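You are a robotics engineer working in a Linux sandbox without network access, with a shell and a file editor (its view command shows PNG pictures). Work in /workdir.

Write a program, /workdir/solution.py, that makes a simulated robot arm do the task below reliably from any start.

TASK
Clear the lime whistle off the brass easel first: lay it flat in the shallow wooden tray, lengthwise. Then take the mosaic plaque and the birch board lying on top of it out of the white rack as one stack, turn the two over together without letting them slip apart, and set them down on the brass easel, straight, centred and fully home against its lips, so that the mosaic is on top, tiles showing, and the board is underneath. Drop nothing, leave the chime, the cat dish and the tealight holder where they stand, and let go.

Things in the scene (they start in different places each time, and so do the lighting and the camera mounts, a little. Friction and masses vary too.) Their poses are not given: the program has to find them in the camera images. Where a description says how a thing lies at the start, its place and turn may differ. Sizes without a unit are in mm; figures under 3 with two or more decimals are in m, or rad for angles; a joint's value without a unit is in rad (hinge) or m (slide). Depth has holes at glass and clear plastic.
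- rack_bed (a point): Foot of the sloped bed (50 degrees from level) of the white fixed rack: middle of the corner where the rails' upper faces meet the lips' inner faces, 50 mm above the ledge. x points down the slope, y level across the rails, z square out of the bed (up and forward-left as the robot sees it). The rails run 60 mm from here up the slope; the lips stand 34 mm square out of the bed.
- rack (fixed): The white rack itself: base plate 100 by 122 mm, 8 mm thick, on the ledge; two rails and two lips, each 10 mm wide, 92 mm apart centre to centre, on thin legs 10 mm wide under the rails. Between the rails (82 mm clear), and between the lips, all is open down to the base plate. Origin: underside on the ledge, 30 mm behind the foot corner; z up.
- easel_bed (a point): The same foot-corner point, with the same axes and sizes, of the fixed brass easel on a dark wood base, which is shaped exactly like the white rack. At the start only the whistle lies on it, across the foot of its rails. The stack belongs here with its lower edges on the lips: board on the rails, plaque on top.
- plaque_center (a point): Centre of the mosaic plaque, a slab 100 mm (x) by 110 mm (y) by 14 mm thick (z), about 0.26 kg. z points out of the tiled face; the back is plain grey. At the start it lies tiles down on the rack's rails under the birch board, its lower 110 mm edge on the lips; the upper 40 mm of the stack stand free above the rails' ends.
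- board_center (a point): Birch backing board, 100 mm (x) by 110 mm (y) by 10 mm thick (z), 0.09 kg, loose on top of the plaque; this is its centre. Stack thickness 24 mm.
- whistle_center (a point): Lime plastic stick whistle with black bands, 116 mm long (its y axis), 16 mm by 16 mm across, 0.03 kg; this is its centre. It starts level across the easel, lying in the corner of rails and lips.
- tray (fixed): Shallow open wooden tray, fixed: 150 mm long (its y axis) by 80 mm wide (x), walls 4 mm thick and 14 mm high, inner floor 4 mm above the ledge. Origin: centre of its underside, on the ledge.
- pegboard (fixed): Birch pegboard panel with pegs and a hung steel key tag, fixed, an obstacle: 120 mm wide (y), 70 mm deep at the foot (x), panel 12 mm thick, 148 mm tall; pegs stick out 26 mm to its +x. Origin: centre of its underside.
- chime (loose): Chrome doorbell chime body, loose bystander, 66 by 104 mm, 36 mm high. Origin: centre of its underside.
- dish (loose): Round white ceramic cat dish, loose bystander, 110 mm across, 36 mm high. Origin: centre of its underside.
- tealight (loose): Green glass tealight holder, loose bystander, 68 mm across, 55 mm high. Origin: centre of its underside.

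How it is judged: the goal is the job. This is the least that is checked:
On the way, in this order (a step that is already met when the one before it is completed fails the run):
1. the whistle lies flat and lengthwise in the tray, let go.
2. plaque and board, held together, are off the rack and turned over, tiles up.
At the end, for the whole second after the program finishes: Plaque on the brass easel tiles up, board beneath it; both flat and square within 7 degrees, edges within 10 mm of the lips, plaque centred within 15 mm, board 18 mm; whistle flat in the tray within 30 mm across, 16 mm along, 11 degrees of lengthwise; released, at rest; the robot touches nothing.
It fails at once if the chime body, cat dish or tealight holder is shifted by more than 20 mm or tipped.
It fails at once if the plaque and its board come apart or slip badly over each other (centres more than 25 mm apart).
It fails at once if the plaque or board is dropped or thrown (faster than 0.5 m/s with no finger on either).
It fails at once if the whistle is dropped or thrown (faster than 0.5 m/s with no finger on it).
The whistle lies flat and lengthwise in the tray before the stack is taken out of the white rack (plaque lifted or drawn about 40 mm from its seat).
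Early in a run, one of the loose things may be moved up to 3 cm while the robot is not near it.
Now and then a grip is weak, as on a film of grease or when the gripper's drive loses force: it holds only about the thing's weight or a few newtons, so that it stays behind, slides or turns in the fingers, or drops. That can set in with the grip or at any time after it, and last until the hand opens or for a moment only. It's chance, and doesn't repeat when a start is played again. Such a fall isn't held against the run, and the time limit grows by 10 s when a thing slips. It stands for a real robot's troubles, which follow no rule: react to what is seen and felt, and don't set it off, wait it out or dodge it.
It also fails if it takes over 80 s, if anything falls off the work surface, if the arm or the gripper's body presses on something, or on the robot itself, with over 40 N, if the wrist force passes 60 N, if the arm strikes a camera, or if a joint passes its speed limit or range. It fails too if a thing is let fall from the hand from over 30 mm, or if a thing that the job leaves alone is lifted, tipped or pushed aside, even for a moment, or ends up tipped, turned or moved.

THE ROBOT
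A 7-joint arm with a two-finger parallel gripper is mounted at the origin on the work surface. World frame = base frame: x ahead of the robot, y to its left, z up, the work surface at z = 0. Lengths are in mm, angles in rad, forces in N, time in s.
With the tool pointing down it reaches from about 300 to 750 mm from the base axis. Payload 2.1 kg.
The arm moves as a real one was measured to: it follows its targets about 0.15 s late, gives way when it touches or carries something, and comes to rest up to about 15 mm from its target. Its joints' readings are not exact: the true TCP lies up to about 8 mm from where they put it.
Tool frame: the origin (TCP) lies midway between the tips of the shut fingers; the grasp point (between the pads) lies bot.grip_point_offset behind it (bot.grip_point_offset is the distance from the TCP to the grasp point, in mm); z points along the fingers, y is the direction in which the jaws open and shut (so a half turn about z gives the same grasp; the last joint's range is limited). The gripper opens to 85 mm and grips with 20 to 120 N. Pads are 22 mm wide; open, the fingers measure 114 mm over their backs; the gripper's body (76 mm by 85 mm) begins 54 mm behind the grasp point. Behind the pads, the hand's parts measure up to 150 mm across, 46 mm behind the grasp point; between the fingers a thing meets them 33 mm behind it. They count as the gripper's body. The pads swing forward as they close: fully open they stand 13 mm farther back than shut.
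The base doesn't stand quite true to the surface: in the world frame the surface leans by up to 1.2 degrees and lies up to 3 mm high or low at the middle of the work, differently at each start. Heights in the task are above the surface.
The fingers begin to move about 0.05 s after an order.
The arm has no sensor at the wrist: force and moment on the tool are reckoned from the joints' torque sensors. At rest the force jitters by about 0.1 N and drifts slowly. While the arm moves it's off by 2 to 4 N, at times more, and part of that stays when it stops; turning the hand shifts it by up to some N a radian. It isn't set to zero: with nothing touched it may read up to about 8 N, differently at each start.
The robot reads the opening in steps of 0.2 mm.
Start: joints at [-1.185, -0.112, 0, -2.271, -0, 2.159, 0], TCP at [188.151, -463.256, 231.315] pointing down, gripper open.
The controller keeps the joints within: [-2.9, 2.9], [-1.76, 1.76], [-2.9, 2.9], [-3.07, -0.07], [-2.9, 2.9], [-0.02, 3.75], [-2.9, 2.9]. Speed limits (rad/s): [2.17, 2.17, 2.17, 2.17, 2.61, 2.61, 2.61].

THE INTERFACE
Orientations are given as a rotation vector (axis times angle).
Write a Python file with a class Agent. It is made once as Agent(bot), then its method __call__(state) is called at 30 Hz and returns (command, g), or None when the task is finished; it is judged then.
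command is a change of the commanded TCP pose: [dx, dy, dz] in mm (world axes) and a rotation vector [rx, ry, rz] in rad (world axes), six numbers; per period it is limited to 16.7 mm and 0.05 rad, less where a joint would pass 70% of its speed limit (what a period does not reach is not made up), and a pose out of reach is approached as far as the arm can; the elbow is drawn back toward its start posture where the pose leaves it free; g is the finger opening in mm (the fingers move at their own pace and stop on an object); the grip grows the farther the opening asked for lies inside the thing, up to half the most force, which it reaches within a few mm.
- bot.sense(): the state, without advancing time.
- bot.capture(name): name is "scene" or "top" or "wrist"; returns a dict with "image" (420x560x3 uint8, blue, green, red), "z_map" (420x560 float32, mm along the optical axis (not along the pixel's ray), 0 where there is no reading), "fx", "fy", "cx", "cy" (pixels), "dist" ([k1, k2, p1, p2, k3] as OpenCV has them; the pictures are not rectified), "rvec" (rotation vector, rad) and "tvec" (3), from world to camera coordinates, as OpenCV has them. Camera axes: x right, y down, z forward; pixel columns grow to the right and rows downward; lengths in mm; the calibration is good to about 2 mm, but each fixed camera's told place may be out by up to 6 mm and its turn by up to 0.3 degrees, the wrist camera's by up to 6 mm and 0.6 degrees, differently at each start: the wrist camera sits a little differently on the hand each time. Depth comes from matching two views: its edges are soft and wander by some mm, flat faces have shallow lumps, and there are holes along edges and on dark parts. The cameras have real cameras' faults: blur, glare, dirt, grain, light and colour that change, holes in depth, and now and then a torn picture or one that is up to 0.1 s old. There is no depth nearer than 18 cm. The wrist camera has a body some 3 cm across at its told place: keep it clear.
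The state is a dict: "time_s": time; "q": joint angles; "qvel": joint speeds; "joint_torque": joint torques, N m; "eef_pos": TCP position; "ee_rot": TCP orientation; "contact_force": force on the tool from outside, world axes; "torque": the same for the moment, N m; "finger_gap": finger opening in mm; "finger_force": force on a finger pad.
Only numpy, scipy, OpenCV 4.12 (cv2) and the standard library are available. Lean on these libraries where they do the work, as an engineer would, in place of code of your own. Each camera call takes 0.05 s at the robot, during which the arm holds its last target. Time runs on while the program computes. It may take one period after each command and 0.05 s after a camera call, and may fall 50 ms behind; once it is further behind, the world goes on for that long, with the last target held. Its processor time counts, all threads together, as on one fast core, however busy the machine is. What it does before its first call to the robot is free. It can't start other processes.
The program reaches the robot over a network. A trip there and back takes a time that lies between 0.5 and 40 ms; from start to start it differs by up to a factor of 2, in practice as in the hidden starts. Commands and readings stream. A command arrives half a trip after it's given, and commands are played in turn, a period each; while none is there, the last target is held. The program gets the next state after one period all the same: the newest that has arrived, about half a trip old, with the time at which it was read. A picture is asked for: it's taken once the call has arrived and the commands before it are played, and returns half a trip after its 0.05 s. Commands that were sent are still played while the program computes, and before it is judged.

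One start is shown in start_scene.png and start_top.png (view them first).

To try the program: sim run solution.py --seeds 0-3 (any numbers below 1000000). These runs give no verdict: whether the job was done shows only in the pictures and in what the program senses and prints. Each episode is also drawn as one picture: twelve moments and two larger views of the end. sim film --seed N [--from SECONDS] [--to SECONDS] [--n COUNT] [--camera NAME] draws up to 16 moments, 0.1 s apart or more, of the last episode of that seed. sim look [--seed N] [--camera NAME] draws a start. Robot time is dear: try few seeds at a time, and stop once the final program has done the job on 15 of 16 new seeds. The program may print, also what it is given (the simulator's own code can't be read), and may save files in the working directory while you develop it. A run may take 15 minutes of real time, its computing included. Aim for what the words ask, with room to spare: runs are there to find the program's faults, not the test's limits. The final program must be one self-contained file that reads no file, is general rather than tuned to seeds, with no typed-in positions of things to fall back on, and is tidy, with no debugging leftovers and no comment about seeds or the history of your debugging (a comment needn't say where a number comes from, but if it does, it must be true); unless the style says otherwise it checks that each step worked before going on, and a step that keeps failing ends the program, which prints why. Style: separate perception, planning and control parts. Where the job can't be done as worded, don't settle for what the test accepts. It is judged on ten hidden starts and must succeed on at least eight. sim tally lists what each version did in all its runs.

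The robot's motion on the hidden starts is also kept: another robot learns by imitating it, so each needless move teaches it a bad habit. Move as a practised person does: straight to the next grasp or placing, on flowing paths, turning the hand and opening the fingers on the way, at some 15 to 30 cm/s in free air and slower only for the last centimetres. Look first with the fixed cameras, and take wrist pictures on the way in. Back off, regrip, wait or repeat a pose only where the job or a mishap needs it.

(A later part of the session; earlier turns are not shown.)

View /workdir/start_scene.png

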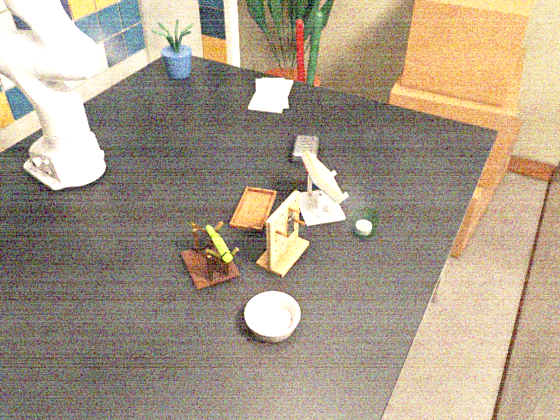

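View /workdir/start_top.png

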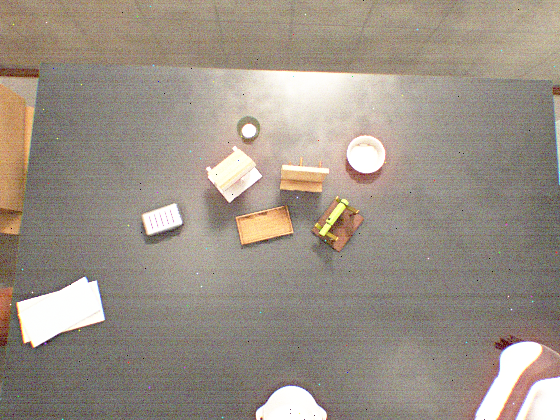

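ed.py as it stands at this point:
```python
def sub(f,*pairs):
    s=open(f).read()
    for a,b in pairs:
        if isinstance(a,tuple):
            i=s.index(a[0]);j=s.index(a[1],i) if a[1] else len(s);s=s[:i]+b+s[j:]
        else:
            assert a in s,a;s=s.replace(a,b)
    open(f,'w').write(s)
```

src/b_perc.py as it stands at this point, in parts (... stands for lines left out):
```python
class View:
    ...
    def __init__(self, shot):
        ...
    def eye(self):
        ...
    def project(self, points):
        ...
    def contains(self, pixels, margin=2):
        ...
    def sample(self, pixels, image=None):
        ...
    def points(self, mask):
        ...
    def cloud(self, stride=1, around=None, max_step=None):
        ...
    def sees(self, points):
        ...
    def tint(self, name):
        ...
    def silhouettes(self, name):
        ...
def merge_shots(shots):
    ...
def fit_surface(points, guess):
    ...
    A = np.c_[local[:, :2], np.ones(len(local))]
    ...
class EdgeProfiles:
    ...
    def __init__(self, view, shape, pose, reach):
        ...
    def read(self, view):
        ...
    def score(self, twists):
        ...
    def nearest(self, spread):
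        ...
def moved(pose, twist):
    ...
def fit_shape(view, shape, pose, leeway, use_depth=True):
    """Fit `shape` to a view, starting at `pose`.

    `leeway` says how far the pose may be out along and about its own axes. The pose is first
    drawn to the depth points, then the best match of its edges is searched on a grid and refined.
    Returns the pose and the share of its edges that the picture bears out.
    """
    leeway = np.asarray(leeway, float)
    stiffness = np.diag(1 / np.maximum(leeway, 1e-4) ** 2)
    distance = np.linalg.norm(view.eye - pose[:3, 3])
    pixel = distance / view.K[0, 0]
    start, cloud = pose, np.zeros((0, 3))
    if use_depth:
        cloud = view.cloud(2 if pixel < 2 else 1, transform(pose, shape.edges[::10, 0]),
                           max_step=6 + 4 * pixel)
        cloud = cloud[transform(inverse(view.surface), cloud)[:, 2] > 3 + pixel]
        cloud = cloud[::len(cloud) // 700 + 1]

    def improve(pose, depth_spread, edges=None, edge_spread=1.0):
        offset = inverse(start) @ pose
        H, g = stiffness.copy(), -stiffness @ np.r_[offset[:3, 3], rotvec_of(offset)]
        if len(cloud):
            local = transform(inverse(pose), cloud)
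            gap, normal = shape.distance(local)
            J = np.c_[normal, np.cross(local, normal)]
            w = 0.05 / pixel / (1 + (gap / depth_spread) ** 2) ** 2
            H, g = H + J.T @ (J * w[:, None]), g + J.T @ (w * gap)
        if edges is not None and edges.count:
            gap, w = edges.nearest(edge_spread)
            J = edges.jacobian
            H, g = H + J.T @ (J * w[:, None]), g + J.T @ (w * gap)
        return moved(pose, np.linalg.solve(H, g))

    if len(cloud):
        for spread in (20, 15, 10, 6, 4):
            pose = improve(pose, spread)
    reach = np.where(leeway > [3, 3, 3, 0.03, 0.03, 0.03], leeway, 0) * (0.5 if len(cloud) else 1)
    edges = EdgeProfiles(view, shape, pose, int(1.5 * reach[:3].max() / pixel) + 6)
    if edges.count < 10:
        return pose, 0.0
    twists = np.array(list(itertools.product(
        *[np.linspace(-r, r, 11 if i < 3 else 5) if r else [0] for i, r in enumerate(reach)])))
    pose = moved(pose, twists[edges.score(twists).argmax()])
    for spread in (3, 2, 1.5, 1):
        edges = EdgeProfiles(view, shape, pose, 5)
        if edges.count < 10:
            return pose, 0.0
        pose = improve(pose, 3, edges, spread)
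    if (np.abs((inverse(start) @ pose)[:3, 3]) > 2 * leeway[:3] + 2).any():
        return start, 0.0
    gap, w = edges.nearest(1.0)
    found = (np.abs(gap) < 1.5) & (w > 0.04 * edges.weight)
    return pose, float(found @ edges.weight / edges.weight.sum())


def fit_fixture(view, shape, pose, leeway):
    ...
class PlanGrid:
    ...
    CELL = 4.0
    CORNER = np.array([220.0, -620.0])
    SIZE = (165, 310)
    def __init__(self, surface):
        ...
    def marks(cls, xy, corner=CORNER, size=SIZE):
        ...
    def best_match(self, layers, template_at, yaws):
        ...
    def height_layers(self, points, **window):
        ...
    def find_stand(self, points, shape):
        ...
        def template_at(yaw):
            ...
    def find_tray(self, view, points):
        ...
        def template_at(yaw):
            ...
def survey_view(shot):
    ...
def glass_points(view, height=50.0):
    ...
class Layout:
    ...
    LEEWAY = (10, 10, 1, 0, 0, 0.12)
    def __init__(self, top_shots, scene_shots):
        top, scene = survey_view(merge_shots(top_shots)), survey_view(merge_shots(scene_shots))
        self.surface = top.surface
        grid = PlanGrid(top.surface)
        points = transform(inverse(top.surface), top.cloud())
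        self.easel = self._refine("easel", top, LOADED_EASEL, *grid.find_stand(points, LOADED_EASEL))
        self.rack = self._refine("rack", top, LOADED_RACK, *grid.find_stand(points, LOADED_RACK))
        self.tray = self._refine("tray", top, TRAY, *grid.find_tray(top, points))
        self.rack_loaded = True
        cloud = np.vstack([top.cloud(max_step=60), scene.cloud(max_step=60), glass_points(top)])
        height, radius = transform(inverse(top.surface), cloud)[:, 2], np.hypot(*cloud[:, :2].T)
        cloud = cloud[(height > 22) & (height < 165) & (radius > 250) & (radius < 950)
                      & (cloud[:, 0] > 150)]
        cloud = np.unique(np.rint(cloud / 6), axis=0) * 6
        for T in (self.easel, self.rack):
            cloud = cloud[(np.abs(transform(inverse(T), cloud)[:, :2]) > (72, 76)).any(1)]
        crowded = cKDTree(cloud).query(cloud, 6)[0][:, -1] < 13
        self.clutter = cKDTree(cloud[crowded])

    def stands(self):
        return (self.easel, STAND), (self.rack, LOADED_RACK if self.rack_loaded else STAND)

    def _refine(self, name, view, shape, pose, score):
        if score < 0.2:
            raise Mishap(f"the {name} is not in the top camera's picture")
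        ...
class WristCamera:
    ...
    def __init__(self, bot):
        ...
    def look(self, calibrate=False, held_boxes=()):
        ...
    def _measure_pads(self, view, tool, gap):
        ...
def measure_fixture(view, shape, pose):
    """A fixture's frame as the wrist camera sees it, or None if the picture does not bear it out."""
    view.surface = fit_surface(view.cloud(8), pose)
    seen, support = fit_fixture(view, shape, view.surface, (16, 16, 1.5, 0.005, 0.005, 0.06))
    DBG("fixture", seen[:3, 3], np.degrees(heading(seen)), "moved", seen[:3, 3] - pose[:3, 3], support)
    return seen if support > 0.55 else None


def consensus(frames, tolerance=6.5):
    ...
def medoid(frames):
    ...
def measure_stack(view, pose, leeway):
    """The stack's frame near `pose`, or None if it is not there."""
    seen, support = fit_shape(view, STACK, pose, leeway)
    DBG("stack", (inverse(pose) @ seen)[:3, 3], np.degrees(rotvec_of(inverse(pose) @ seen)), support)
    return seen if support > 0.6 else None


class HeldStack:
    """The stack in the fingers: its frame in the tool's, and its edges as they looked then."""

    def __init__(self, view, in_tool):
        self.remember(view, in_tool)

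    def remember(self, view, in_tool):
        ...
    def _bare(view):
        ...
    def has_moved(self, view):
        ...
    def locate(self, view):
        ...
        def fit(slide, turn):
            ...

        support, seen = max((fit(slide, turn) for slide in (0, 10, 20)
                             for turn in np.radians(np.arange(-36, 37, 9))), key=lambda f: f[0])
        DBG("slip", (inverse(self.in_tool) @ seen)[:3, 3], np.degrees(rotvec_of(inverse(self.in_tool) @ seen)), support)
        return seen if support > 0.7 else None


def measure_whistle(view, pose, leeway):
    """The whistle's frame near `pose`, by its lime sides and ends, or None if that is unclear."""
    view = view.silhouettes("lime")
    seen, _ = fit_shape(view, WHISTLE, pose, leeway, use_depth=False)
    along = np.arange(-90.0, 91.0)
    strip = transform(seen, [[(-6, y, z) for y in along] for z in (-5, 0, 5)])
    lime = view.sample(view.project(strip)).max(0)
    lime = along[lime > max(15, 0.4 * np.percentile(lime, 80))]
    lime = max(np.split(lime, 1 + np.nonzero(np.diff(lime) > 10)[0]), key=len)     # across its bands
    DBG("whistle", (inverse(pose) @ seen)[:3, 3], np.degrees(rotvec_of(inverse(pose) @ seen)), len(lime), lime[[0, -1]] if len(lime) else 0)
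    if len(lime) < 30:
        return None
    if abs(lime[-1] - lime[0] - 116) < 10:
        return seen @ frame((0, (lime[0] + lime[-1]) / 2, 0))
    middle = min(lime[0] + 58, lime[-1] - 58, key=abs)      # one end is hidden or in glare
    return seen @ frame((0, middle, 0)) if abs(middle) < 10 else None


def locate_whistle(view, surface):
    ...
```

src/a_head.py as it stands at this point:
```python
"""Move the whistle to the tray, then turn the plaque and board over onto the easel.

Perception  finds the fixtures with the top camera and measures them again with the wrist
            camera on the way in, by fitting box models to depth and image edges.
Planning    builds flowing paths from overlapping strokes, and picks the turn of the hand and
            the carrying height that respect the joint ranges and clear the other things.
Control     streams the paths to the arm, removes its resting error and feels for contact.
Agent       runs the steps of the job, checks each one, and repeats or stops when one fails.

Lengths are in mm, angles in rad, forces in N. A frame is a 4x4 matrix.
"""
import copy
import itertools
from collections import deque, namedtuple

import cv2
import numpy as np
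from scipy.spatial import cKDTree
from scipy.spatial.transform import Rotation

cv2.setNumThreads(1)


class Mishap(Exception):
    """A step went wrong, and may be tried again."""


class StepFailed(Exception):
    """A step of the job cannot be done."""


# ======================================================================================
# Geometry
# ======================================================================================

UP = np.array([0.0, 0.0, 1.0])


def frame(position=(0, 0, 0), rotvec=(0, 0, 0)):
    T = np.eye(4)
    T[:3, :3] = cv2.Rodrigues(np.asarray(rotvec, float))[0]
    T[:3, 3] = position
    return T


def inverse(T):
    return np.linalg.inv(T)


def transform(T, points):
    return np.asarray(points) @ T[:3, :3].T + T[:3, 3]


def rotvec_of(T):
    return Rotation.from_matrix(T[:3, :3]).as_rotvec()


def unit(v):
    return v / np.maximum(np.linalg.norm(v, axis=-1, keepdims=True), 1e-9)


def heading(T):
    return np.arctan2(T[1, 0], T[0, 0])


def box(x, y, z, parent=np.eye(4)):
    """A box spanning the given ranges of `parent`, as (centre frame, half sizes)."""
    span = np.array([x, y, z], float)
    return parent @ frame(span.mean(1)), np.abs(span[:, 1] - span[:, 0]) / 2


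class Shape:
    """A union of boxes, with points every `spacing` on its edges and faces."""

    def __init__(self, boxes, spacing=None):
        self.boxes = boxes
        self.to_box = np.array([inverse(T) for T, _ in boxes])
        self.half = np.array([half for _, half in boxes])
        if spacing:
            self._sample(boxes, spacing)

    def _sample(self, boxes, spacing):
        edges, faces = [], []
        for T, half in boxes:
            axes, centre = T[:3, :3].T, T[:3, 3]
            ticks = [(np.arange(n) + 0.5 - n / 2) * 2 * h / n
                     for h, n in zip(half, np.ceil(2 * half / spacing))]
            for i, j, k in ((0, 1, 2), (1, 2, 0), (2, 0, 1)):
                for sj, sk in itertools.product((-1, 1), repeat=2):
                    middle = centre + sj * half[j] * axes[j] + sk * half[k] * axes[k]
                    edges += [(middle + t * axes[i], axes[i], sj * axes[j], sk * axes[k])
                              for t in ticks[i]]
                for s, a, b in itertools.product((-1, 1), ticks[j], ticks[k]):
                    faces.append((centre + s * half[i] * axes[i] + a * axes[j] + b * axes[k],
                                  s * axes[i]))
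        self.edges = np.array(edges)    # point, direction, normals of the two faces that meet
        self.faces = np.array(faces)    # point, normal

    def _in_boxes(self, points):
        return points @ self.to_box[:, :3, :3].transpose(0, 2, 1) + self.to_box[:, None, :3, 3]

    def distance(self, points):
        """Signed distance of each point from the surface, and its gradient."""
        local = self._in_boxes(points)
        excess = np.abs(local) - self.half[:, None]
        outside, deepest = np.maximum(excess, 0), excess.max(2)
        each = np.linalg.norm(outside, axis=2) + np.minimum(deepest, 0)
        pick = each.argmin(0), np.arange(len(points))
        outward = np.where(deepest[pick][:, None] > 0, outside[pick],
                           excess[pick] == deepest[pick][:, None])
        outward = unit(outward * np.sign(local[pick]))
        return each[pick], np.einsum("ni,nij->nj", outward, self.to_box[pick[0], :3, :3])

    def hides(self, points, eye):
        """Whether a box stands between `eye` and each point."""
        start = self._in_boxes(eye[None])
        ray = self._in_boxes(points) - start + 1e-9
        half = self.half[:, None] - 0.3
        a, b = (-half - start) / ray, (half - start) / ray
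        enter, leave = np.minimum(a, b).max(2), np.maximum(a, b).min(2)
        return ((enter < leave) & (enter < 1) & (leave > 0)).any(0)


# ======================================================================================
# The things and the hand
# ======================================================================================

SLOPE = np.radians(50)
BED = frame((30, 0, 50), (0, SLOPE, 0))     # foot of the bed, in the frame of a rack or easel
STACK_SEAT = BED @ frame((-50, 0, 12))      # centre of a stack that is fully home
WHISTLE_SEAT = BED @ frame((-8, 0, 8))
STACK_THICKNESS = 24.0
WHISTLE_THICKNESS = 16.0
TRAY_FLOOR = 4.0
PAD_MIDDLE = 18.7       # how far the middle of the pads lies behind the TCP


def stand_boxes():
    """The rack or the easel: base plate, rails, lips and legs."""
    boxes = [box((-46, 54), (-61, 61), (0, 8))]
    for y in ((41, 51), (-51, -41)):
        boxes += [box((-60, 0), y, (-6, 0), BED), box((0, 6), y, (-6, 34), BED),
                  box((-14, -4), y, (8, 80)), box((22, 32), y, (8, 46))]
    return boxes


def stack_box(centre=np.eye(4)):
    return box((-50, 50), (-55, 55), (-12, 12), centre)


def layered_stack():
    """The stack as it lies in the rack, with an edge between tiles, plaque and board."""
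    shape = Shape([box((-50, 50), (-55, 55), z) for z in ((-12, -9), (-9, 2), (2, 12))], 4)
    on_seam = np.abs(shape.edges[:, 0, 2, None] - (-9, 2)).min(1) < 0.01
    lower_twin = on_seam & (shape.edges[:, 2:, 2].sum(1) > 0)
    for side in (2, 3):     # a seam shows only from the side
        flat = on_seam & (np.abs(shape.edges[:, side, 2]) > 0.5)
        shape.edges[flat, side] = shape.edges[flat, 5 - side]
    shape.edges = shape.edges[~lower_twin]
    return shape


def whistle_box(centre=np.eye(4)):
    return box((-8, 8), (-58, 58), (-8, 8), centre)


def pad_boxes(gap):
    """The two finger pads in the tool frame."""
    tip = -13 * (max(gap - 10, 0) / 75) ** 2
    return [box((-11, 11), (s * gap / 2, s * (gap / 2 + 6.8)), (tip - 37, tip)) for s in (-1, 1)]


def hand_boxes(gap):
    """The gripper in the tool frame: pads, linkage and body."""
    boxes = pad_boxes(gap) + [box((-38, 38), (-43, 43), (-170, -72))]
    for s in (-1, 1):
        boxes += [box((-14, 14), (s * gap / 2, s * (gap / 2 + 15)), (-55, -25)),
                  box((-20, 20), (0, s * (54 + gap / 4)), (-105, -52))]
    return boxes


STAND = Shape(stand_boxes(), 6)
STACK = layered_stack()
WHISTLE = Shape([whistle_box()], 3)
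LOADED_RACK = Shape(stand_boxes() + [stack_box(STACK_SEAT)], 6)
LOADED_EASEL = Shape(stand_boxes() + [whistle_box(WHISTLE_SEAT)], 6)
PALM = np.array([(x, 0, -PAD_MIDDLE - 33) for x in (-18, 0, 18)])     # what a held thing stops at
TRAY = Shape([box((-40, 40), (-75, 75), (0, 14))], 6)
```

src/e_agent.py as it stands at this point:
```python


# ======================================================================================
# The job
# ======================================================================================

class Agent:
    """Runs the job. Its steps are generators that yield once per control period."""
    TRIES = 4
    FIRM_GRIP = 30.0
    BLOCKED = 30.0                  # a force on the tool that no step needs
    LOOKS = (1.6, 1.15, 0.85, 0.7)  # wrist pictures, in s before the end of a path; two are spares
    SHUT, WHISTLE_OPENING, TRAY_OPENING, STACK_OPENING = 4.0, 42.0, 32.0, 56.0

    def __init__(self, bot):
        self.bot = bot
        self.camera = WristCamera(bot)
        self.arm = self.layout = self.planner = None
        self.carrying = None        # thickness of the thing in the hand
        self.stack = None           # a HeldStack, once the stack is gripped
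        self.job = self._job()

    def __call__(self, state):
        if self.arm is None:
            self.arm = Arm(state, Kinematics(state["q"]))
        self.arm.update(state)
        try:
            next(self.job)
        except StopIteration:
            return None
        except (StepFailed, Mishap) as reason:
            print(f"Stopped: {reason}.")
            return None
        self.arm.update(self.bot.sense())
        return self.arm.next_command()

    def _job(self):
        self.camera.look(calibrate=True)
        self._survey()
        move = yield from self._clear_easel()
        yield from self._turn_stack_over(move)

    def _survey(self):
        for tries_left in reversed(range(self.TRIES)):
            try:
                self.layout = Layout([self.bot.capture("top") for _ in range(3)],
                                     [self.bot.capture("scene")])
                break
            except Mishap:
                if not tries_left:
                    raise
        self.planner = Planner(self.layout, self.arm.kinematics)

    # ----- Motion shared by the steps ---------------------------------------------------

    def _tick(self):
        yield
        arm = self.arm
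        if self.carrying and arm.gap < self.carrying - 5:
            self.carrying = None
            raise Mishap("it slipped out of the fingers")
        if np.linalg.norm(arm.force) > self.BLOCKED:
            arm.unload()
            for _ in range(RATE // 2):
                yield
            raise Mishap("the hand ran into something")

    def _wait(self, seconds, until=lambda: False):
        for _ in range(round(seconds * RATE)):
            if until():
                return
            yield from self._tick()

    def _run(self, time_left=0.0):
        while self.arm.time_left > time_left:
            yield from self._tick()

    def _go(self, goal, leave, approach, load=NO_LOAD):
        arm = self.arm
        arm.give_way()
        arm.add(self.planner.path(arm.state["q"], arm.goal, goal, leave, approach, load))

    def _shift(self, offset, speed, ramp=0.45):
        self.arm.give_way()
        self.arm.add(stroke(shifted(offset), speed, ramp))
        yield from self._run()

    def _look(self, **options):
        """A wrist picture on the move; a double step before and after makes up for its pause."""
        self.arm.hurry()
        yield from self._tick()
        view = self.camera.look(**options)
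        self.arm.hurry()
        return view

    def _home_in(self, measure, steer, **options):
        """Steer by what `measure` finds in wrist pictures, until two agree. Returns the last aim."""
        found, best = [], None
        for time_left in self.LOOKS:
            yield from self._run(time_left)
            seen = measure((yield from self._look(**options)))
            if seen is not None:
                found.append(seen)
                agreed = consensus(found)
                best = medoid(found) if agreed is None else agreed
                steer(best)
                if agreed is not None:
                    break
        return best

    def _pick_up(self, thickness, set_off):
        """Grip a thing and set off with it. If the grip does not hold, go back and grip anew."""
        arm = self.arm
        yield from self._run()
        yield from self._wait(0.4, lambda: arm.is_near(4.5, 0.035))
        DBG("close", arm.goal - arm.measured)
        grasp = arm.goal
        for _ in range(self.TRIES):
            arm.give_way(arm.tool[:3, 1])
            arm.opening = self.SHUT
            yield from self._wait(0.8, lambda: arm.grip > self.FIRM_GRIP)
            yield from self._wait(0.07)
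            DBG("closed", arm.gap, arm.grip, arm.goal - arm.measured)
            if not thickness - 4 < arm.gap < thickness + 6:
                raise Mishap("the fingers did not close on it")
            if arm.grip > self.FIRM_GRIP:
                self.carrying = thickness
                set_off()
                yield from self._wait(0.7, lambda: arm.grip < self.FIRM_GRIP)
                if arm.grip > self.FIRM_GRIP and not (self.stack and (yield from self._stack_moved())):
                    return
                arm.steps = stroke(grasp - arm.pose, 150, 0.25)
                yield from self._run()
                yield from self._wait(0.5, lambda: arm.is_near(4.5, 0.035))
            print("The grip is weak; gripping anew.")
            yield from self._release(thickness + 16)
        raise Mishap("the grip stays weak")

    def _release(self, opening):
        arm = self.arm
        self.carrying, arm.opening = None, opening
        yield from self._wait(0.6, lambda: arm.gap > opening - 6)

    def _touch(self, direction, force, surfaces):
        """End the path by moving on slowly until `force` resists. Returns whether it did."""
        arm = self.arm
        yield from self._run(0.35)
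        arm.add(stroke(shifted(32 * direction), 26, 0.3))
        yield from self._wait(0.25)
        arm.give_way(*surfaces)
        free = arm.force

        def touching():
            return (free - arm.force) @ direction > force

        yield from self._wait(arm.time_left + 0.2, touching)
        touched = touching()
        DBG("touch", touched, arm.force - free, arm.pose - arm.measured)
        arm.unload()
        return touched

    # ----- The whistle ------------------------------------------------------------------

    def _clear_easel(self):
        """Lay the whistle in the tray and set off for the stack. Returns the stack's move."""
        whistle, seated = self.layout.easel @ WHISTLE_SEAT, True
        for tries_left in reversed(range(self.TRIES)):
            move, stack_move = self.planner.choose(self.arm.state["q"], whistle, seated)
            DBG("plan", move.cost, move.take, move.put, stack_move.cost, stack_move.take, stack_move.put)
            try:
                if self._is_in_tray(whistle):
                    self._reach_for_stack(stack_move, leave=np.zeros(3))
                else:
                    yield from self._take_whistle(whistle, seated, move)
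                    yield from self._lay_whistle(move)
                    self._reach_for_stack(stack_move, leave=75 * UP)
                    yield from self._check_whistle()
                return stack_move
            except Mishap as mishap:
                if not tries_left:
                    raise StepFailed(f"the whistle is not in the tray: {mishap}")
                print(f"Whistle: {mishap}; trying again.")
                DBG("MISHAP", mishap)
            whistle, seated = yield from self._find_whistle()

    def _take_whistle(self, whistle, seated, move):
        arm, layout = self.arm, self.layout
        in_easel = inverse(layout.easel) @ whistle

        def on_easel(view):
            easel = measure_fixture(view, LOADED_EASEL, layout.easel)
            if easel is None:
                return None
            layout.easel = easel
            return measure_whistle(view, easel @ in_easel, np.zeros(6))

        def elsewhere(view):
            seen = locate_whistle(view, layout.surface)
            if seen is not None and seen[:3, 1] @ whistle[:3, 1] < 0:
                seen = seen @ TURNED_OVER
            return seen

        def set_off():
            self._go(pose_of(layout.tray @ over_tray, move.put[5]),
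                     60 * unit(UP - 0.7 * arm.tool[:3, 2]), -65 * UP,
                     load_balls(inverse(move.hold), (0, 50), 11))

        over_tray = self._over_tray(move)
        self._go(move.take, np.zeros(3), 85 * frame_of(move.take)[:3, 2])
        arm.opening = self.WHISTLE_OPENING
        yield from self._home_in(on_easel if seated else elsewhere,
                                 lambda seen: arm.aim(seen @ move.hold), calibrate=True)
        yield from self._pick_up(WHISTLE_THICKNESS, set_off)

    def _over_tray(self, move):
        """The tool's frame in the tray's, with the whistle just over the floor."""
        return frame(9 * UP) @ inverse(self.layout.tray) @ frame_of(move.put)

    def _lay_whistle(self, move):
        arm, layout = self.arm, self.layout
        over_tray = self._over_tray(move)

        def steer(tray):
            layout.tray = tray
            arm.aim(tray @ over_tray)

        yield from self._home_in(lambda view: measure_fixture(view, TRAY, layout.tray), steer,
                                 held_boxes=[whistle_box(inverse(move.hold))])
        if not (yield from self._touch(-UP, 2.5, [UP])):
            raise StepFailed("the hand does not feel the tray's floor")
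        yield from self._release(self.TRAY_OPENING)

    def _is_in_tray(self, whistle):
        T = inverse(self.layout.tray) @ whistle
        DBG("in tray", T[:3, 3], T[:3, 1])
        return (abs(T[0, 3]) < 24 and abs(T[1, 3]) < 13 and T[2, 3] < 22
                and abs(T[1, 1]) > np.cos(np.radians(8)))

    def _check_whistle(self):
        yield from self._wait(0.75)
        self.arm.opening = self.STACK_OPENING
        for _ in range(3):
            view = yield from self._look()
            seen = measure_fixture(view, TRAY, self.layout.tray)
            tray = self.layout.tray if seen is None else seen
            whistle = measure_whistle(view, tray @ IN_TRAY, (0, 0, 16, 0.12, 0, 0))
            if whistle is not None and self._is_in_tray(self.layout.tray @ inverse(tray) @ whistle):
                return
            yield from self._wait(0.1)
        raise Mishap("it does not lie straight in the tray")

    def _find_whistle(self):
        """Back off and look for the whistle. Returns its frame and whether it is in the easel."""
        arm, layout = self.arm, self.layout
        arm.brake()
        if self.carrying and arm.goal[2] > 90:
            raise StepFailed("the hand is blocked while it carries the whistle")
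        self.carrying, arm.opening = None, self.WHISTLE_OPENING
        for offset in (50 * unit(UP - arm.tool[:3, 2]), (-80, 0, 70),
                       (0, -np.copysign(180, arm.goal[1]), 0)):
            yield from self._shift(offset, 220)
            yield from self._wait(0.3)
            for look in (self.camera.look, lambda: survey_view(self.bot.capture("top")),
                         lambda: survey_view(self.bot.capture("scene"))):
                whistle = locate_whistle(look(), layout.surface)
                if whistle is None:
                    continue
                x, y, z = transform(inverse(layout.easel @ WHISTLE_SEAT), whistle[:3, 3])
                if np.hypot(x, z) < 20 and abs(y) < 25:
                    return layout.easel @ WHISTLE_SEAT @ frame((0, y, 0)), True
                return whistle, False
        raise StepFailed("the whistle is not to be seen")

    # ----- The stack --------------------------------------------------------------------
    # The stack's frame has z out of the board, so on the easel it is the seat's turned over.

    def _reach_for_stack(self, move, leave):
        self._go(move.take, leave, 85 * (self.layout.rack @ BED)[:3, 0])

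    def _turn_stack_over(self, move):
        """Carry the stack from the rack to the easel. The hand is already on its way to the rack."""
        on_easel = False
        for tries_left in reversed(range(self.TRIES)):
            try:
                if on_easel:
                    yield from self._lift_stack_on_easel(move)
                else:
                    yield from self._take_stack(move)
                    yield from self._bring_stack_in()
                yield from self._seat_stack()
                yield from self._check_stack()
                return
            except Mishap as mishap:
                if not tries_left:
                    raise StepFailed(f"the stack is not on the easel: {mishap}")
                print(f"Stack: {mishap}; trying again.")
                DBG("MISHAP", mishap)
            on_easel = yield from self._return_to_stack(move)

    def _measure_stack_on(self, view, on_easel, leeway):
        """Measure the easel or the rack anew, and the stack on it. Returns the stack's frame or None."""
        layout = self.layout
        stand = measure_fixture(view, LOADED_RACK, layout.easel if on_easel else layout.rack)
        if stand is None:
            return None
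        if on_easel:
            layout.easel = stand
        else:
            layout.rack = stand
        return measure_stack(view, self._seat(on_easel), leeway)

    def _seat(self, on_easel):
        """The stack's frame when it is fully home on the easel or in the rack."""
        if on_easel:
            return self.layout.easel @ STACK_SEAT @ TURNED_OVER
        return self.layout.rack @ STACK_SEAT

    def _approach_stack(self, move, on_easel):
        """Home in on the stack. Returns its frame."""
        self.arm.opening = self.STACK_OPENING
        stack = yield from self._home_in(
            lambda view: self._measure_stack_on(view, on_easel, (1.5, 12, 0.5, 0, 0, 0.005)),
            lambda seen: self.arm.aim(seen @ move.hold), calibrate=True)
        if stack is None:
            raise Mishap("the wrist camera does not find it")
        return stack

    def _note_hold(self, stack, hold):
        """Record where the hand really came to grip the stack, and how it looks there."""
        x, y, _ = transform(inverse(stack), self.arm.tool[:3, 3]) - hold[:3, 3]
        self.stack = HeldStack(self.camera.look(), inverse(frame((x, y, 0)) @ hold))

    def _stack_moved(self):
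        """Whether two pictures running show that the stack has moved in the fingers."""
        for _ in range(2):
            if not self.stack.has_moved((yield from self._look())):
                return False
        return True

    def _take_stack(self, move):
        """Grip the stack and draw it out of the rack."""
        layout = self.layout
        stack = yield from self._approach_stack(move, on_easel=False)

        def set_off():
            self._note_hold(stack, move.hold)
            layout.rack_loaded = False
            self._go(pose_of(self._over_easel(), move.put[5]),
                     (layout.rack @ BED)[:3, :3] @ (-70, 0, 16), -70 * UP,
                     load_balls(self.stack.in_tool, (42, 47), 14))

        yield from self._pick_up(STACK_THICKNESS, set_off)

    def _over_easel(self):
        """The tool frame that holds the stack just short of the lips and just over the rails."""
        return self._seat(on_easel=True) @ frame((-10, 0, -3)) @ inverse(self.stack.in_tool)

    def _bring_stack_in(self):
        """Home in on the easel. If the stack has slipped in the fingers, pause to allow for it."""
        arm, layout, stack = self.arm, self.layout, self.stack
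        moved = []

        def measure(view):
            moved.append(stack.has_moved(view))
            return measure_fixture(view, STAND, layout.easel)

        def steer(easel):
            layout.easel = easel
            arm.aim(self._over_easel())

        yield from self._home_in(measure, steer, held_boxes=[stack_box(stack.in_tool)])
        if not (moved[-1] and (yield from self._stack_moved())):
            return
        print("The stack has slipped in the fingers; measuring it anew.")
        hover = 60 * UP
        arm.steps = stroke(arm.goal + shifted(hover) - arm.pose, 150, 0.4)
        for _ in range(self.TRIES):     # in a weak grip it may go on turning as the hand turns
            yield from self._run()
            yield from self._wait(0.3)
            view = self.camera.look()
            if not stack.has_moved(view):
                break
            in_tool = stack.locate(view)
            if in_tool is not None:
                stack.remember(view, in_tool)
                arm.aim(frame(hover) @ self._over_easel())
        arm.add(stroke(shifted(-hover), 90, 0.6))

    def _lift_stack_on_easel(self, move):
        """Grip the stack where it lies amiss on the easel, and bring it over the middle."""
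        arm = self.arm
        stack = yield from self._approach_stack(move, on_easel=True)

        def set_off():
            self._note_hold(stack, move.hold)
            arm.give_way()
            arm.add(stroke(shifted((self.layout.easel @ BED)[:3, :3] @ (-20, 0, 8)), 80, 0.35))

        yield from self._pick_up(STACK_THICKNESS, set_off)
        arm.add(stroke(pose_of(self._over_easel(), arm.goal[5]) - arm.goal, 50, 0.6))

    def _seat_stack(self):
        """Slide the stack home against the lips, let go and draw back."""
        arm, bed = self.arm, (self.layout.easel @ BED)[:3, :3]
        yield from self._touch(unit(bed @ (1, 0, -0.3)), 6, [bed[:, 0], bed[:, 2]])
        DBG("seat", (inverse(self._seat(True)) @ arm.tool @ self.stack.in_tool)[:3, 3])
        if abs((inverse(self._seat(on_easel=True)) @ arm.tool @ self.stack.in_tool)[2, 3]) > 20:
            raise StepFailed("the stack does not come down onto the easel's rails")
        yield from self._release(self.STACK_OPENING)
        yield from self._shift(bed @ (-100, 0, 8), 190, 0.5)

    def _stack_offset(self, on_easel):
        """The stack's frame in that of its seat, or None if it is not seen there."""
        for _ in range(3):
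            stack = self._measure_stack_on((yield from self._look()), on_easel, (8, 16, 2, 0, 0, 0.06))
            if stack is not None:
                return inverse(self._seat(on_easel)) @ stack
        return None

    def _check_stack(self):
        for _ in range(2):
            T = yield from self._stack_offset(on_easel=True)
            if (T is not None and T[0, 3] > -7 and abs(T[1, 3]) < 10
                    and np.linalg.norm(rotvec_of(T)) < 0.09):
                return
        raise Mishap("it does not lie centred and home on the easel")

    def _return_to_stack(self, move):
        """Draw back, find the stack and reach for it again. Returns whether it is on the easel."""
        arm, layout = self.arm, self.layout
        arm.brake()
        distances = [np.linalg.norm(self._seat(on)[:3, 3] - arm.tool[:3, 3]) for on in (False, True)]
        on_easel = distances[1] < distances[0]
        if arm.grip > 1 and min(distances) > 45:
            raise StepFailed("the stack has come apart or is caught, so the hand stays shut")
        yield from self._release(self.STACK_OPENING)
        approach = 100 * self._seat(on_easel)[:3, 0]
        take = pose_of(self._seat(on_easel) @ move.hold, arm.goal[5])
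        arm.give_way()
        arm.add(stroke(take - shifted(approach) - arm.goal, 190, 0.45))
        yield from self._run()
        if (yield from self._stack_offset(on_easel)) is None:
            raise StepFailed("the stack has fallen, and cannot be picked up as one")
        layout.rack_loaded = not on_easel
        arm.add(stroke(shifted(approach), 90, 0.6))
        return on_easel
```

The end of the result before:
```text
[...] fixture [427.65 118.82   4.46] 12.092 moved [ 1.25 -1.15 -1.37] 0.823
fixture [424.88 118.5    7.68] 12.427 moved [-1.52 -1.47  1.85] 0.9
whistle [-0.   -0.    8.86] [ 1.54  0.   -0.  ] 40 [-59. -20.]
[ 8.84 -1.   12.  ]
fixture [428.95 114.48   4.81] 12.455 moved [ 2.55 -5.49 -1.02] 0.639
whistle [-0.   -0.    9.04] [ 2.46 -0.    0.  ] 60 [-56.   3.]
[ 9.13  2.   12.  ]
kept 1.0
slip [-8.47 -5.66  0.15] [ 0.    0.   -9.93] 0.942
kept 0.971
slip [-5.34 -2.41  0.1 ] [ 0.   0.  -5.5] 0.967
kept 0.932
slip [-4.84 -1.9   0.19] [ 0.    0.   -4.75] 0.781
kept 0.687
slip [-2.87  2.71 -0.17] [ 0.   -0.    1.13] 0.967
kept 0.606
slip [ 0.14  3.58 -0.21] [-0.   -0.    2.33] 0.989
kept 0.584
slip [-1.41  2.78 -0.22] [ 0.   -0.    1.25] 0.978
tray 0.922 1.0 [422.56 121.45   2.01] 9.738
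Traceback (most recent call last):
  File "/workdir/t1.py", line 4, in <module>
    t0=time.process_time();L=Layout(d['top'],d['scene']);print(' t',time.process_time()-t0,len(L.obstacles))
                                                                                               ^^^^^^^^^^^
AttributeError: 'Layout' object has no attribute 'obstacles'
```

```bash
cd /workdir; python3 - <<'E'
from ed import sub
sub('src/b_perc.py',
("""        *[np.linspace(-r, r, 11 if i < 3 else 5) if r else [0] for i, r in enumerate(reach)])))""",
"""        *[np.linspace(-r, r, 2 * int(np.clip(r / pixel / 1.5, 4, 10)) + 1 if i < 3 else 5) if r else [0]
          for i, r in enumerate(reach)])))"""),
("(16, 16, 1.5, 0.005, 0.005, 0.06)","(22, 22, 1.5, 0.005, 0.005, 0.06)"),("support > 0.55 else","support > 0.5 else"),
(('class HeldStack','def measure_whistle'),'''class GripCheck:
    """Remembers the held stack's edges in a wrist picture, to tell whether it stays put."""

    def __init__(self, view, held):
        edges = self.edges = EdgeProfiles(view, STACK, view.tool @ held, 5)
        if edges.count:
            offset, weight = edges.nearest(3.0)
            edges.pixels = edges.pixels + offset[:, None] * edges.normal
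            telling = np.abs(edges.jacobian[:, [0, 1, 5]]) @ (5, 5, 0.1)    # pixels moved by a slip
            self.weight = np.minimum(weight, 0.25) * np.minimum(telling, 4)

    def has_moved(self, view):
        if not self.edges.count:
            return False
        self.edges.read(view)
        offset, weight = self.edges.nearest(0.7)
        kept = ((np.abs(offset) < 1.0) & (weight > 0)) @ self.weight / (self.weight.sum() + 1e-9)
        DBG("kept", kept)
        return kept < 0.5


def locate_held_stack(view, tool, held):
    """The stack's frame in the tool's after any sliding and turning between the pads, or None.

    `view` is a fixed camera's, and sees the tiles. Each cell of their plane is marked as lying on
    the stack, as seen past, or as hidden, and the stack's outline is matched to the marks.
    """
    cell = 2.5
    x, y = np.mgrid[-48:49, -48:49] * cell
    plane = transform(tool @ held, np.dstack([x, y, np.full(x.shape, -STACK_THICKNESS / 2)]))
    depth = cv2.remap(view.depth, view.project(plane).astype(np.float32), None, cv2.INTER_NEAREST)
    beyond = depth - transform(inverse(view.pose), plane)[..., 2]
    core = (np.hypot(x - 15, y) < 30) & (np.abs(beyond) < 35)
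    if core.sum() < 100:
        return None
    beyond -= np.median(beyond[core])
    marks = (np.abs(beyond) < 12).astype(np.float32) - (beyond > 20)
    pads = transform(inverse(held), (0, 0, -PAD_MIDDLE))
    u, v = np.mgrid[-32:33, -32:33] * cell
    best = (-np.inf,)
    for turn in np.radians(np.arange(-44, 45, 2)):
        cos, sin = np.cos(turn), np.sin(turn)
        outline = (np.abs(u * cos + v * sin) < 50) & (np.abs(v * cos - u * sin) < 55)
        score = cv2.filter2D(marks, -1, outline.astype(np.float32) / outline.sum())
        grip_x, grip_y = (pads[0] - x) * cos + (pads[1] - y) * sin, (pads[1] - y) * cos - (pads[0] - x) * sin
        score[(grip_x > -12) | (grip_x < -70) | (np.abs(grip_y) > 40)] = -1
        score -= 0.0002 * np.hypot(x, y)
        best = max(best, (score.max(), turn, score.argmax()))
    score, turn, index = best
    DBG("top slip", score, x.flat[index], y.flat[index], np.degrees(turn))
    return held @ frame((x.flat[index], y.flat[index], 0), (0, 0, turn)) if score > 0.35 else None


'''),
("        self.rack_loaded = True\n","        self.rack_loaded = True\n        self._easel_from_top = self.easel\n"),
("    def stands(self):",'''    def top_view(self, shot):
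        """A view by the top camera, shifted to agree with the wrist camera about the easel."""
        view = survey_view(shot)
        view.pose = frame(self.easel[:3, 3] - self._easel_from_top[:3, 3]) @ view.pose
        return view

    def stands(self):'''))
sub('src/a_head.py',(("PALM =","TRAY = Shape"),""))
sub('src/e_agent.py',
("        self.stack = None           # a HeldStack, once the stack is gripped\n","        self.held = None            # the gripped stack's frame in the tool's\n        self.grip_check = None\n"),
("not (self.stack and (yield","not (self.grip_check and (yield"),
("        self.stack = HeldStack(self.camera.look(), inverse(frame((x, y, 0)) @ hold))","        self.held = inverse(frame((x, y, 0)) @ hold)\n        self.grip_check = GripCheck(self.camera.look(), self.held)"),
("self.stack.has_moved","self.grip_check.has_moved"),("self.stack.in_tool","self.held"),
(("    def _bring_stack_in","    def _lift_stack_on_easel"),'''    def _slipped_hold(self):
        """The stack's frame in the tool's if the top camera shows it turned or off centre, else None."""
        tool = self.arm.tool
        seen = locate_held_stack(self.layout.top_view(self.bot.capture("top")), tool, self.held)
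        if seen is None:
            return None
        change = inverse(self.held) @ seen
        return seen if abs(heading(change)) > np.radians(7) or abs(change[1, 3]) > 9 else None

    def _bring_stack_in(self):
        """Home in on the easel. If the stack has slipped in the fingers, pause to allow for it."""
        arm, layout = self.arm, self.layout

        def steer(easel):
            layout.easel = easel
            arm.aim(self._over_easel())

        yield from self._home_in(lambda view: measure_fixture(view, STAND, layout.easel), steer,
                                 self.LOOKS[:2], held_boxes=[stack_box(self.held)])
        yield from self._run(0.9)
        arm.hurry()
        yield from self._tick()
        if self._slipped_hold() is None:
            arm.hurry()
            return
        print("The stack has slipped in the fingers; measuring it anew.")
        hover = 55 * UP
        arm.steps = stroke(arm.goal + shifted(hover) - arm.pose, 150, 0.3)
        for _ in range(self.TRIES):     # in a weak grip it may go on turning as the hand turns
            yield from self._run()
            yield from self._wait(0.35)
            seen = self._slipped_hold()
            if seen is None:
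                break
            self.held = seen
            arm.aim(frame(hover) @ self._over_easel())
        arm.add(stroke(shifted(-hover), 90, 0.6))

'''),
("def _home_in(self, measure, steer, **options):","def _home_in(self, measure, steer, looks=LOOKS, **options):"),
("for time_left in self.LOOKS:","for time_left in looks:"))
E
python3 mk.py; sim run dev.py --seeds 1-3; for f in $(ls data/r*.txt|tail -3); do echo $f; grep -v pads $f; done
```

```text
seed 1: ran (23.17 s, 0.78 s of it while the program computed)
  peaks (forces smoothed over 0.04 s; joint_speed as a share of its limit): {'wrist_N': 18.54, 'joint_speed': 0.48}
  printed:
    The stack has slipped in the fingers; measuring it anew.
    /workdir/data/r1799216275_531_87
seed 2: ran (20.92 s, 0.99 s of it while the program computed)
  peaks (forces smoothed over 0.04 s; joint_speed as a share of its limit): {'wrist_N': 9.66, 'joint_speed': 0.43}
  printed:
    /workdir/data/r1799216271_544_105
seed 3: ran (21.93 s, 1.16 s of it while the program computed)
  peaks (forces smoothed over 0.04 s; joint_speed as a share of its limit): {'wrist_N': 23.41, 'joint_speed': 0.61}
  printed:
    /workdir/data/r1799216272_437_11
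seed 1 drawn, picture: /workdir/pics/film_14_1.png
seed 2 drawn, picture: /workdir/pics/film_14_2.png
seed 3 drawn, picture: /workdir/pics/film_14_3.png
3 run
data/r1799216271_544_105.txt
0.00 easel 0.64 0.9 [ 478.64 -156.6    -2.34] 50.01
0.00 rack 0.56 0.95 [458.43 289.8    3.64] 44.76
0.00 tray 0.9 1.0 [544.74 104.53   2.04] -4.68
0.00 plan 0.83 [ 500.7  -130.69   54.83    0.55   -0.46   -0.7 ] [544.7  104.45   8.03   0.01  -0.01   1.49] 1.12 [454.63 292.46 107.36   0.71  -0.27  -0.69] [ 482.38 -160.88  101.33    0.34   -0.67   -3.95]
0.00 in tray [ -26.67 -240.4    60.88] [-0.82  0.58 -0.  ]
0.00 path [(0.0, 0, np.float64(0.2973928118243512))]
2.44 fixture [ 471.77 -161.78   -3.91] 50.95 moved [-6.87 -5.18 -1.57] 0.76
2.44 whistle [-0. -0. -0.] [ 0. -0. -0.] 118 [-59.  58.]
3.00 fixture [ 474.22 -162.71   -3.38] 51.02 moved [ 2.46 -0.93  0.52] 0.72
3.00 whistle [-0. -0. -0.] [-0. -0.  0.] 117 [-59.  57.]
4.10 close [ 0.44  3.35  0.2   0.   -0.    0.  ]
4.43 closed 14.31 61.28 [-2.75  3.55 -1.68  0.    0.01  0.  ]
4.43 path [(0.0, 0, np.float64(0.39640469264278494))]
6.40 fixture [546.52 106.25   0.53] -3.02 moved [ 1.78  1.72 -1.51] 0.85
6.87 fixture [544.17 105.76   1.26] -2.85 moved [-2.34 -0.49  0.73] 0.86
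8.43 touch True [ 0.04 -0.1   6.98] [ -3.81  -0.17 -10.48  -0.     0.     0.  ]
8.60 path [(0.0, 0, np.float64(0.3580403672351686))]
9.37 fixture [544.34 101.6    2.14] -2.85 moved [ 0.17 -4.16  0.87] 1.0
9.37 whistle [-0.   -0.    3.76] [ 0.06 -0.    0.  ] 109 [-57.  59.]
9.37 in tray [ 3.76  1.   12.  ] [0. 1. 0.]
10.87 fixture [457.15 286.62   3.74] 45.97 moved [-1.28 -3.18  0.09] 0.77
10.87 stack [-0.41  0.05 -0.23] [0.   0.   0.01] 0.83
11.41 fixture [458.62 287.85   4.53] 45.81 moved [1.47 1.24 0.8 ] 0.71
11.41 stack [-0.44 -0.35 -0.24] [-0. -0.  0.] 0.91
12.56 close [-1.63 -0.92  2.95 -0.01 -0.01 -0.  ]
12.93 closed 23.37 59.11 [-2.45 -1.29  3.58 -0.   -0.01 -0.  ]
12.93 path [(0.0, 0, np.float64(0.41129864806154376))]
13.72 kept 0.94
15.93 fixture [ 479.24 -165.23    1.45] 50.87 moved [ 5.01 -2.52  4.83] 0.76
16.39 fixture [ 476.58 -165.98   -1.12] 51.15 moved [-2.65 -0.75 -2.56] 0.8
16.62 top slip 0.82 -10.0 2.5 0.0
18.18 touch True [-1.94 -0.33  6.38] [ 1.3   5.82 -8.57  0.    0.01  0.  ]
18.18 seat [0.78 2.83 1.86]
19.48 fixture [ 473.18 -166.38   -3.84] 50.89 moved [-3.4  -0.4  -2.73] 0.65
19.48 stack [-0.13  6.02  0.43] [-0.  0.  0.] 0.96
data/r1799216272_437_11.txt
0.00 easel 0.67 0.89 [644.14 176.97   3.45] 52.55
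0.00 rack 0.59 0.97 [ 475.23 -178.13   -1.55] 53.93
0.00 tray 0.92 1.0 [429.53  10.74  -1.05] 23.26
0.00 plan 3.13 [664.22 204.46  60.6    0.56  -0.44  -0.65] [429.42  10.73   4.95   0.    -0.02  -1.16] 0.0 [ 473.86 -177.56  101.58    0.57   -0.43   -3.77] [642.79 177.52 106.58   0.56  -0.44  -0.65]
0.00 in tray [289.87  83.12  61.11] [-0.49  0.87  0.  ]
0.00 path [(0.0, 0, np.float64(0.241058571499879))]
3.97 fixture [646.91 175.68  -2.54] 53.34 moved [ 2.77 -1.28 -5.99] 0.73
3.97 whistle [-0.  0.  0.] [-0. -0. -0.] 95 [-59.  35.]
4.50 fixture [650.94 175.58  -0.63] 53.37 moved [ 4.02 -0.1   1.91] 0.68
4.50 whistle [ 0. -0. -0.] [ 0. -0.  0.] 119 [-59.  59.]
5.87 close [-3.32  2.23  1.61  0.    0.    0.01]
6.20 closed 14.63 61.93 [-4.19 -0.26 -0.4  -0.    0.01  0.  ]
6.20 path [(np.float64(2.8601332862278497), 0, np.float64(0.57589862369183)), (0.8999999999999999, 30, np.float64(0.5523868702458223))]
7.40 fixture [442.05   7.47  -5.54] 24.73 moved [12.52 -3.28 -4.5 ] 1.0
7.87 fixture [437.79  11.1   -1.88] 25.36 moved [-4.26  3.63  3.66] 0.7
8.17 fixture [437.92  11.06  -6.05] 25.36 moved [ 0.14 -0.04 -4.17] 0.0
8.30 fixture [437.92  11.06  -5.99] 25.36 moved [ 0.13 -0.04 -4.11] 0.0
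9.59 touch True [-1.87 -0.39  8.86] [-3.33 -0.12 -9.79 -0.    0.   -0.  ]
9.76 path [(np.float64(5.165701084534348), 0, np.float64(0.3204837219458458)), (0.8999999999999999, 30, np.float64(0.31045649130488867))]
10.53 fixture [435.58  13.53  -1.34] 25.32 moved [-2.2   2.43  0.54] 1.0
10.53 whistle [-0.  -0.   3.4] [-0.86  0.   -0.  ] 114 [-56.  57.]
10.53 in tray [ 3.4  0.5 12. ] [-0.02  1.   -0.  ]
12.36 fixture [ 478.11 -180.96   -6.2 ] 55.45 moved [ 2.87 -2.83 -4.65] 0.83
12.36 stack [-0.6   0.22 -0.05] [ 0.   -0.    0.07] 0.77
12.82 fixture [ 477.57 -180.63   -7.33] 55.56 moved [-0.54  0.33 -1.13] 0.88
12.82 stack [-0.54 -0.1  -0.12] [ 0.   -0.    0.05] 0.8
13.97 close [ 0.23  1.59 -0.05 -0.   -0.01 -0.  ]
14.34 closed 23.37 60.48 [-0.74  1.82 -1.55  0.    0.   -0.  ]
14.34 path [(np.float64(2.635410063187969), 0, np.float64(0.4149409551453086)), (0.8999999999999999, 30, np.float64(0.4086247662404394))]
15.14 kept 0.99
17.18 fixture [686.29 190.8   -1.53] 53.57 moved [35.35 15.21 -0.89] 0.33
17.64 fixture [652.89 173.26  -0.4 ] 53.61 moved [ 1.95 -2.32  0.23] 0.78
17.87 top slip 0.41 -15.0 2.5 0.0
19.19 touch True [-3.94 -2.81  5.22] [ 1.28 -0.55 -8.36 -0.    0.   -0.  ]
19.19 seat [-1.68 -0.98 -3.81]
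20.49 fixture [651.87 174.02   0.03] 52.82 moved [-1.03  0.76  0.42] 0.75
20.49 stack [-0.55  2.8   0.55] [-0.   -0.   -0.23] 0.94
data/r1799216275_531_87.txt
0.00 easel 0.64 0.91 [489.33 334.46   1.44] 58.05
0.00 rack 0.55 0.88 [ 510.57 -331.99   -1.74] 64.35
0.00 tray 0.93 1.0 [519.45  98.76   0.19] 26.97
0.00 plan 2.8 [507.84 362.33  56.82   0.3   -0.17  -0.56] [519.56  98.74   6.19   0.     0.02  -1.1 ] 0.56 [ 515.23 -332.56  101.47    0.56   -0.42   -3.65] [489.53 336.35 104.74   0.67  -0.22  -0.51]
0.00 in tray [106.58 239.74  61.26] [-0.52  0.86  0.  ]
0.00 path [(0.0, 0, np.float64(0.2968879120716496))]
3.98 fixture [497.71 323.91   4.05] 59.75 moved [  8.38 -10.55   2.61] 0.82
3.98 whistle [-0. -0. -0.] [-0. -0. -0.] 120 [-62.  57.]
4.44 fixture [501.63 324.35   4.64] 59.66 moved [3.92 0.43 0.6 ] 0.78
4.44 whistle [-0. -0. -0.] [ 0. -0. -0.] 120 [-61.  58.]
5.54 close [-1.07 -0.46  0.55 -0.01 -0.    0.  ]
5.88 closed 16.69 58.44 [-3.8  -1.   -0.82 -0.01  0.    0.  ]
5.88 path [(np.float64(1.8180965677627903), 0, np.float64(0.18086185929173443)), (0.8999999999999999, 30, np.float64(0.2303942766332913))]
6.91 fixture [536.28  89.18   7.18] 28.32 moved [16.83 -9.58  6.99] 0.94
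7.38 fixture [531.77  87.87   5.09] 28.49 moved [-4.52 -1.31 -2.09] 0.99
9.14 touch True [-0.97  0.22  5.92] [ -3.07  -2.   -11.76  -0.     0.01   0.01]
9.31 path [(0.0, 0, np.float64(0.34068484617954703))]
10.07 fixture [528.99  88.94   5.94] 28.7 moved [-2.77  1.07  0.85] 0.98
10.07 whistle [-0.    0.    7.83] [ 0.41  0.   -0.  ] 113 [-57.  58.]
10.07 in tray [ 7.83  0.5  12.  ] [ 0.01  1.   -0.  ]
11.84 fixture [ 520.73 -349.24    4.99] 67.0 moved [ 10.16 -17.24   6.73] 0.78
11.84 stack [-0.14 -0.13 -0.01] [ 0.   -0.   -0.16] 0.75
12.32 fixture [ 516.68 -348.23    2.93] 66.45 moved [-4.05  1.01 -2.06] 0.54
12.32 stack [0.7  0.65 1.34] [-0.    0.    0.04] 0.2
12.62 fixture [ 515.94 -347.47    2.41] 66.67 moved [-0.74  0.76 -0.52] 0.62
12.62 stack [-0.79 -3.06 -0.93] [-0.   -0.   -0.04] 0.43
12.75 fixture [ 516.08 -347.59    2.52] 66.22 moved [ 0.15 -0.12  0.11] 0.6
12.75 stack [-2.09 -5.72  0.02] [-0.    0.   -0.02] 0.6
13.42 close [ 0.8   2.54  1.61 -0.   -0.02 -0.  ]
13.78 closed 23.21 60.55 [ 1.76  5.72 -6.29  0.01  0.01  0.01]
13.78 path [(np.float64(1.0243193749750503), 0, np.float64(0.42363021209516766)), (0.8999999999999999, 30, np.float64(0.4191956420524488))]
14.58 kept 0.7
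16.65 fixture [498.41 318.19  -0.61] 59.98 moved [-3.23 -6.16 -5.25] 0.8
17.12 fixture [503.28 320.54   3.1 ] 59.65 moved [4.88 2.35 3.71] 0.89
17.36 top slip 0.65 -12.5 12.5 0.0
18.11 top slip 0.49 -12.5 12.5 0.0
19.02 top slip 0.39 0.0 5.0 0.0
20.44 touch True [-4.17 -4.29  5.26] [ 1.97  4.14 -9.95 -0.    0.    0.  ]
20.44 seat [-13.15   0.61  -3.53]
21.74 fixture [502.73 321.39   4.78] 59.11 moved [-0.55  0.85  1.69] 0.76
21.74 stack [-0.98 -1.37  0.05] [-0.   -0.   -0.32] 0.75
```

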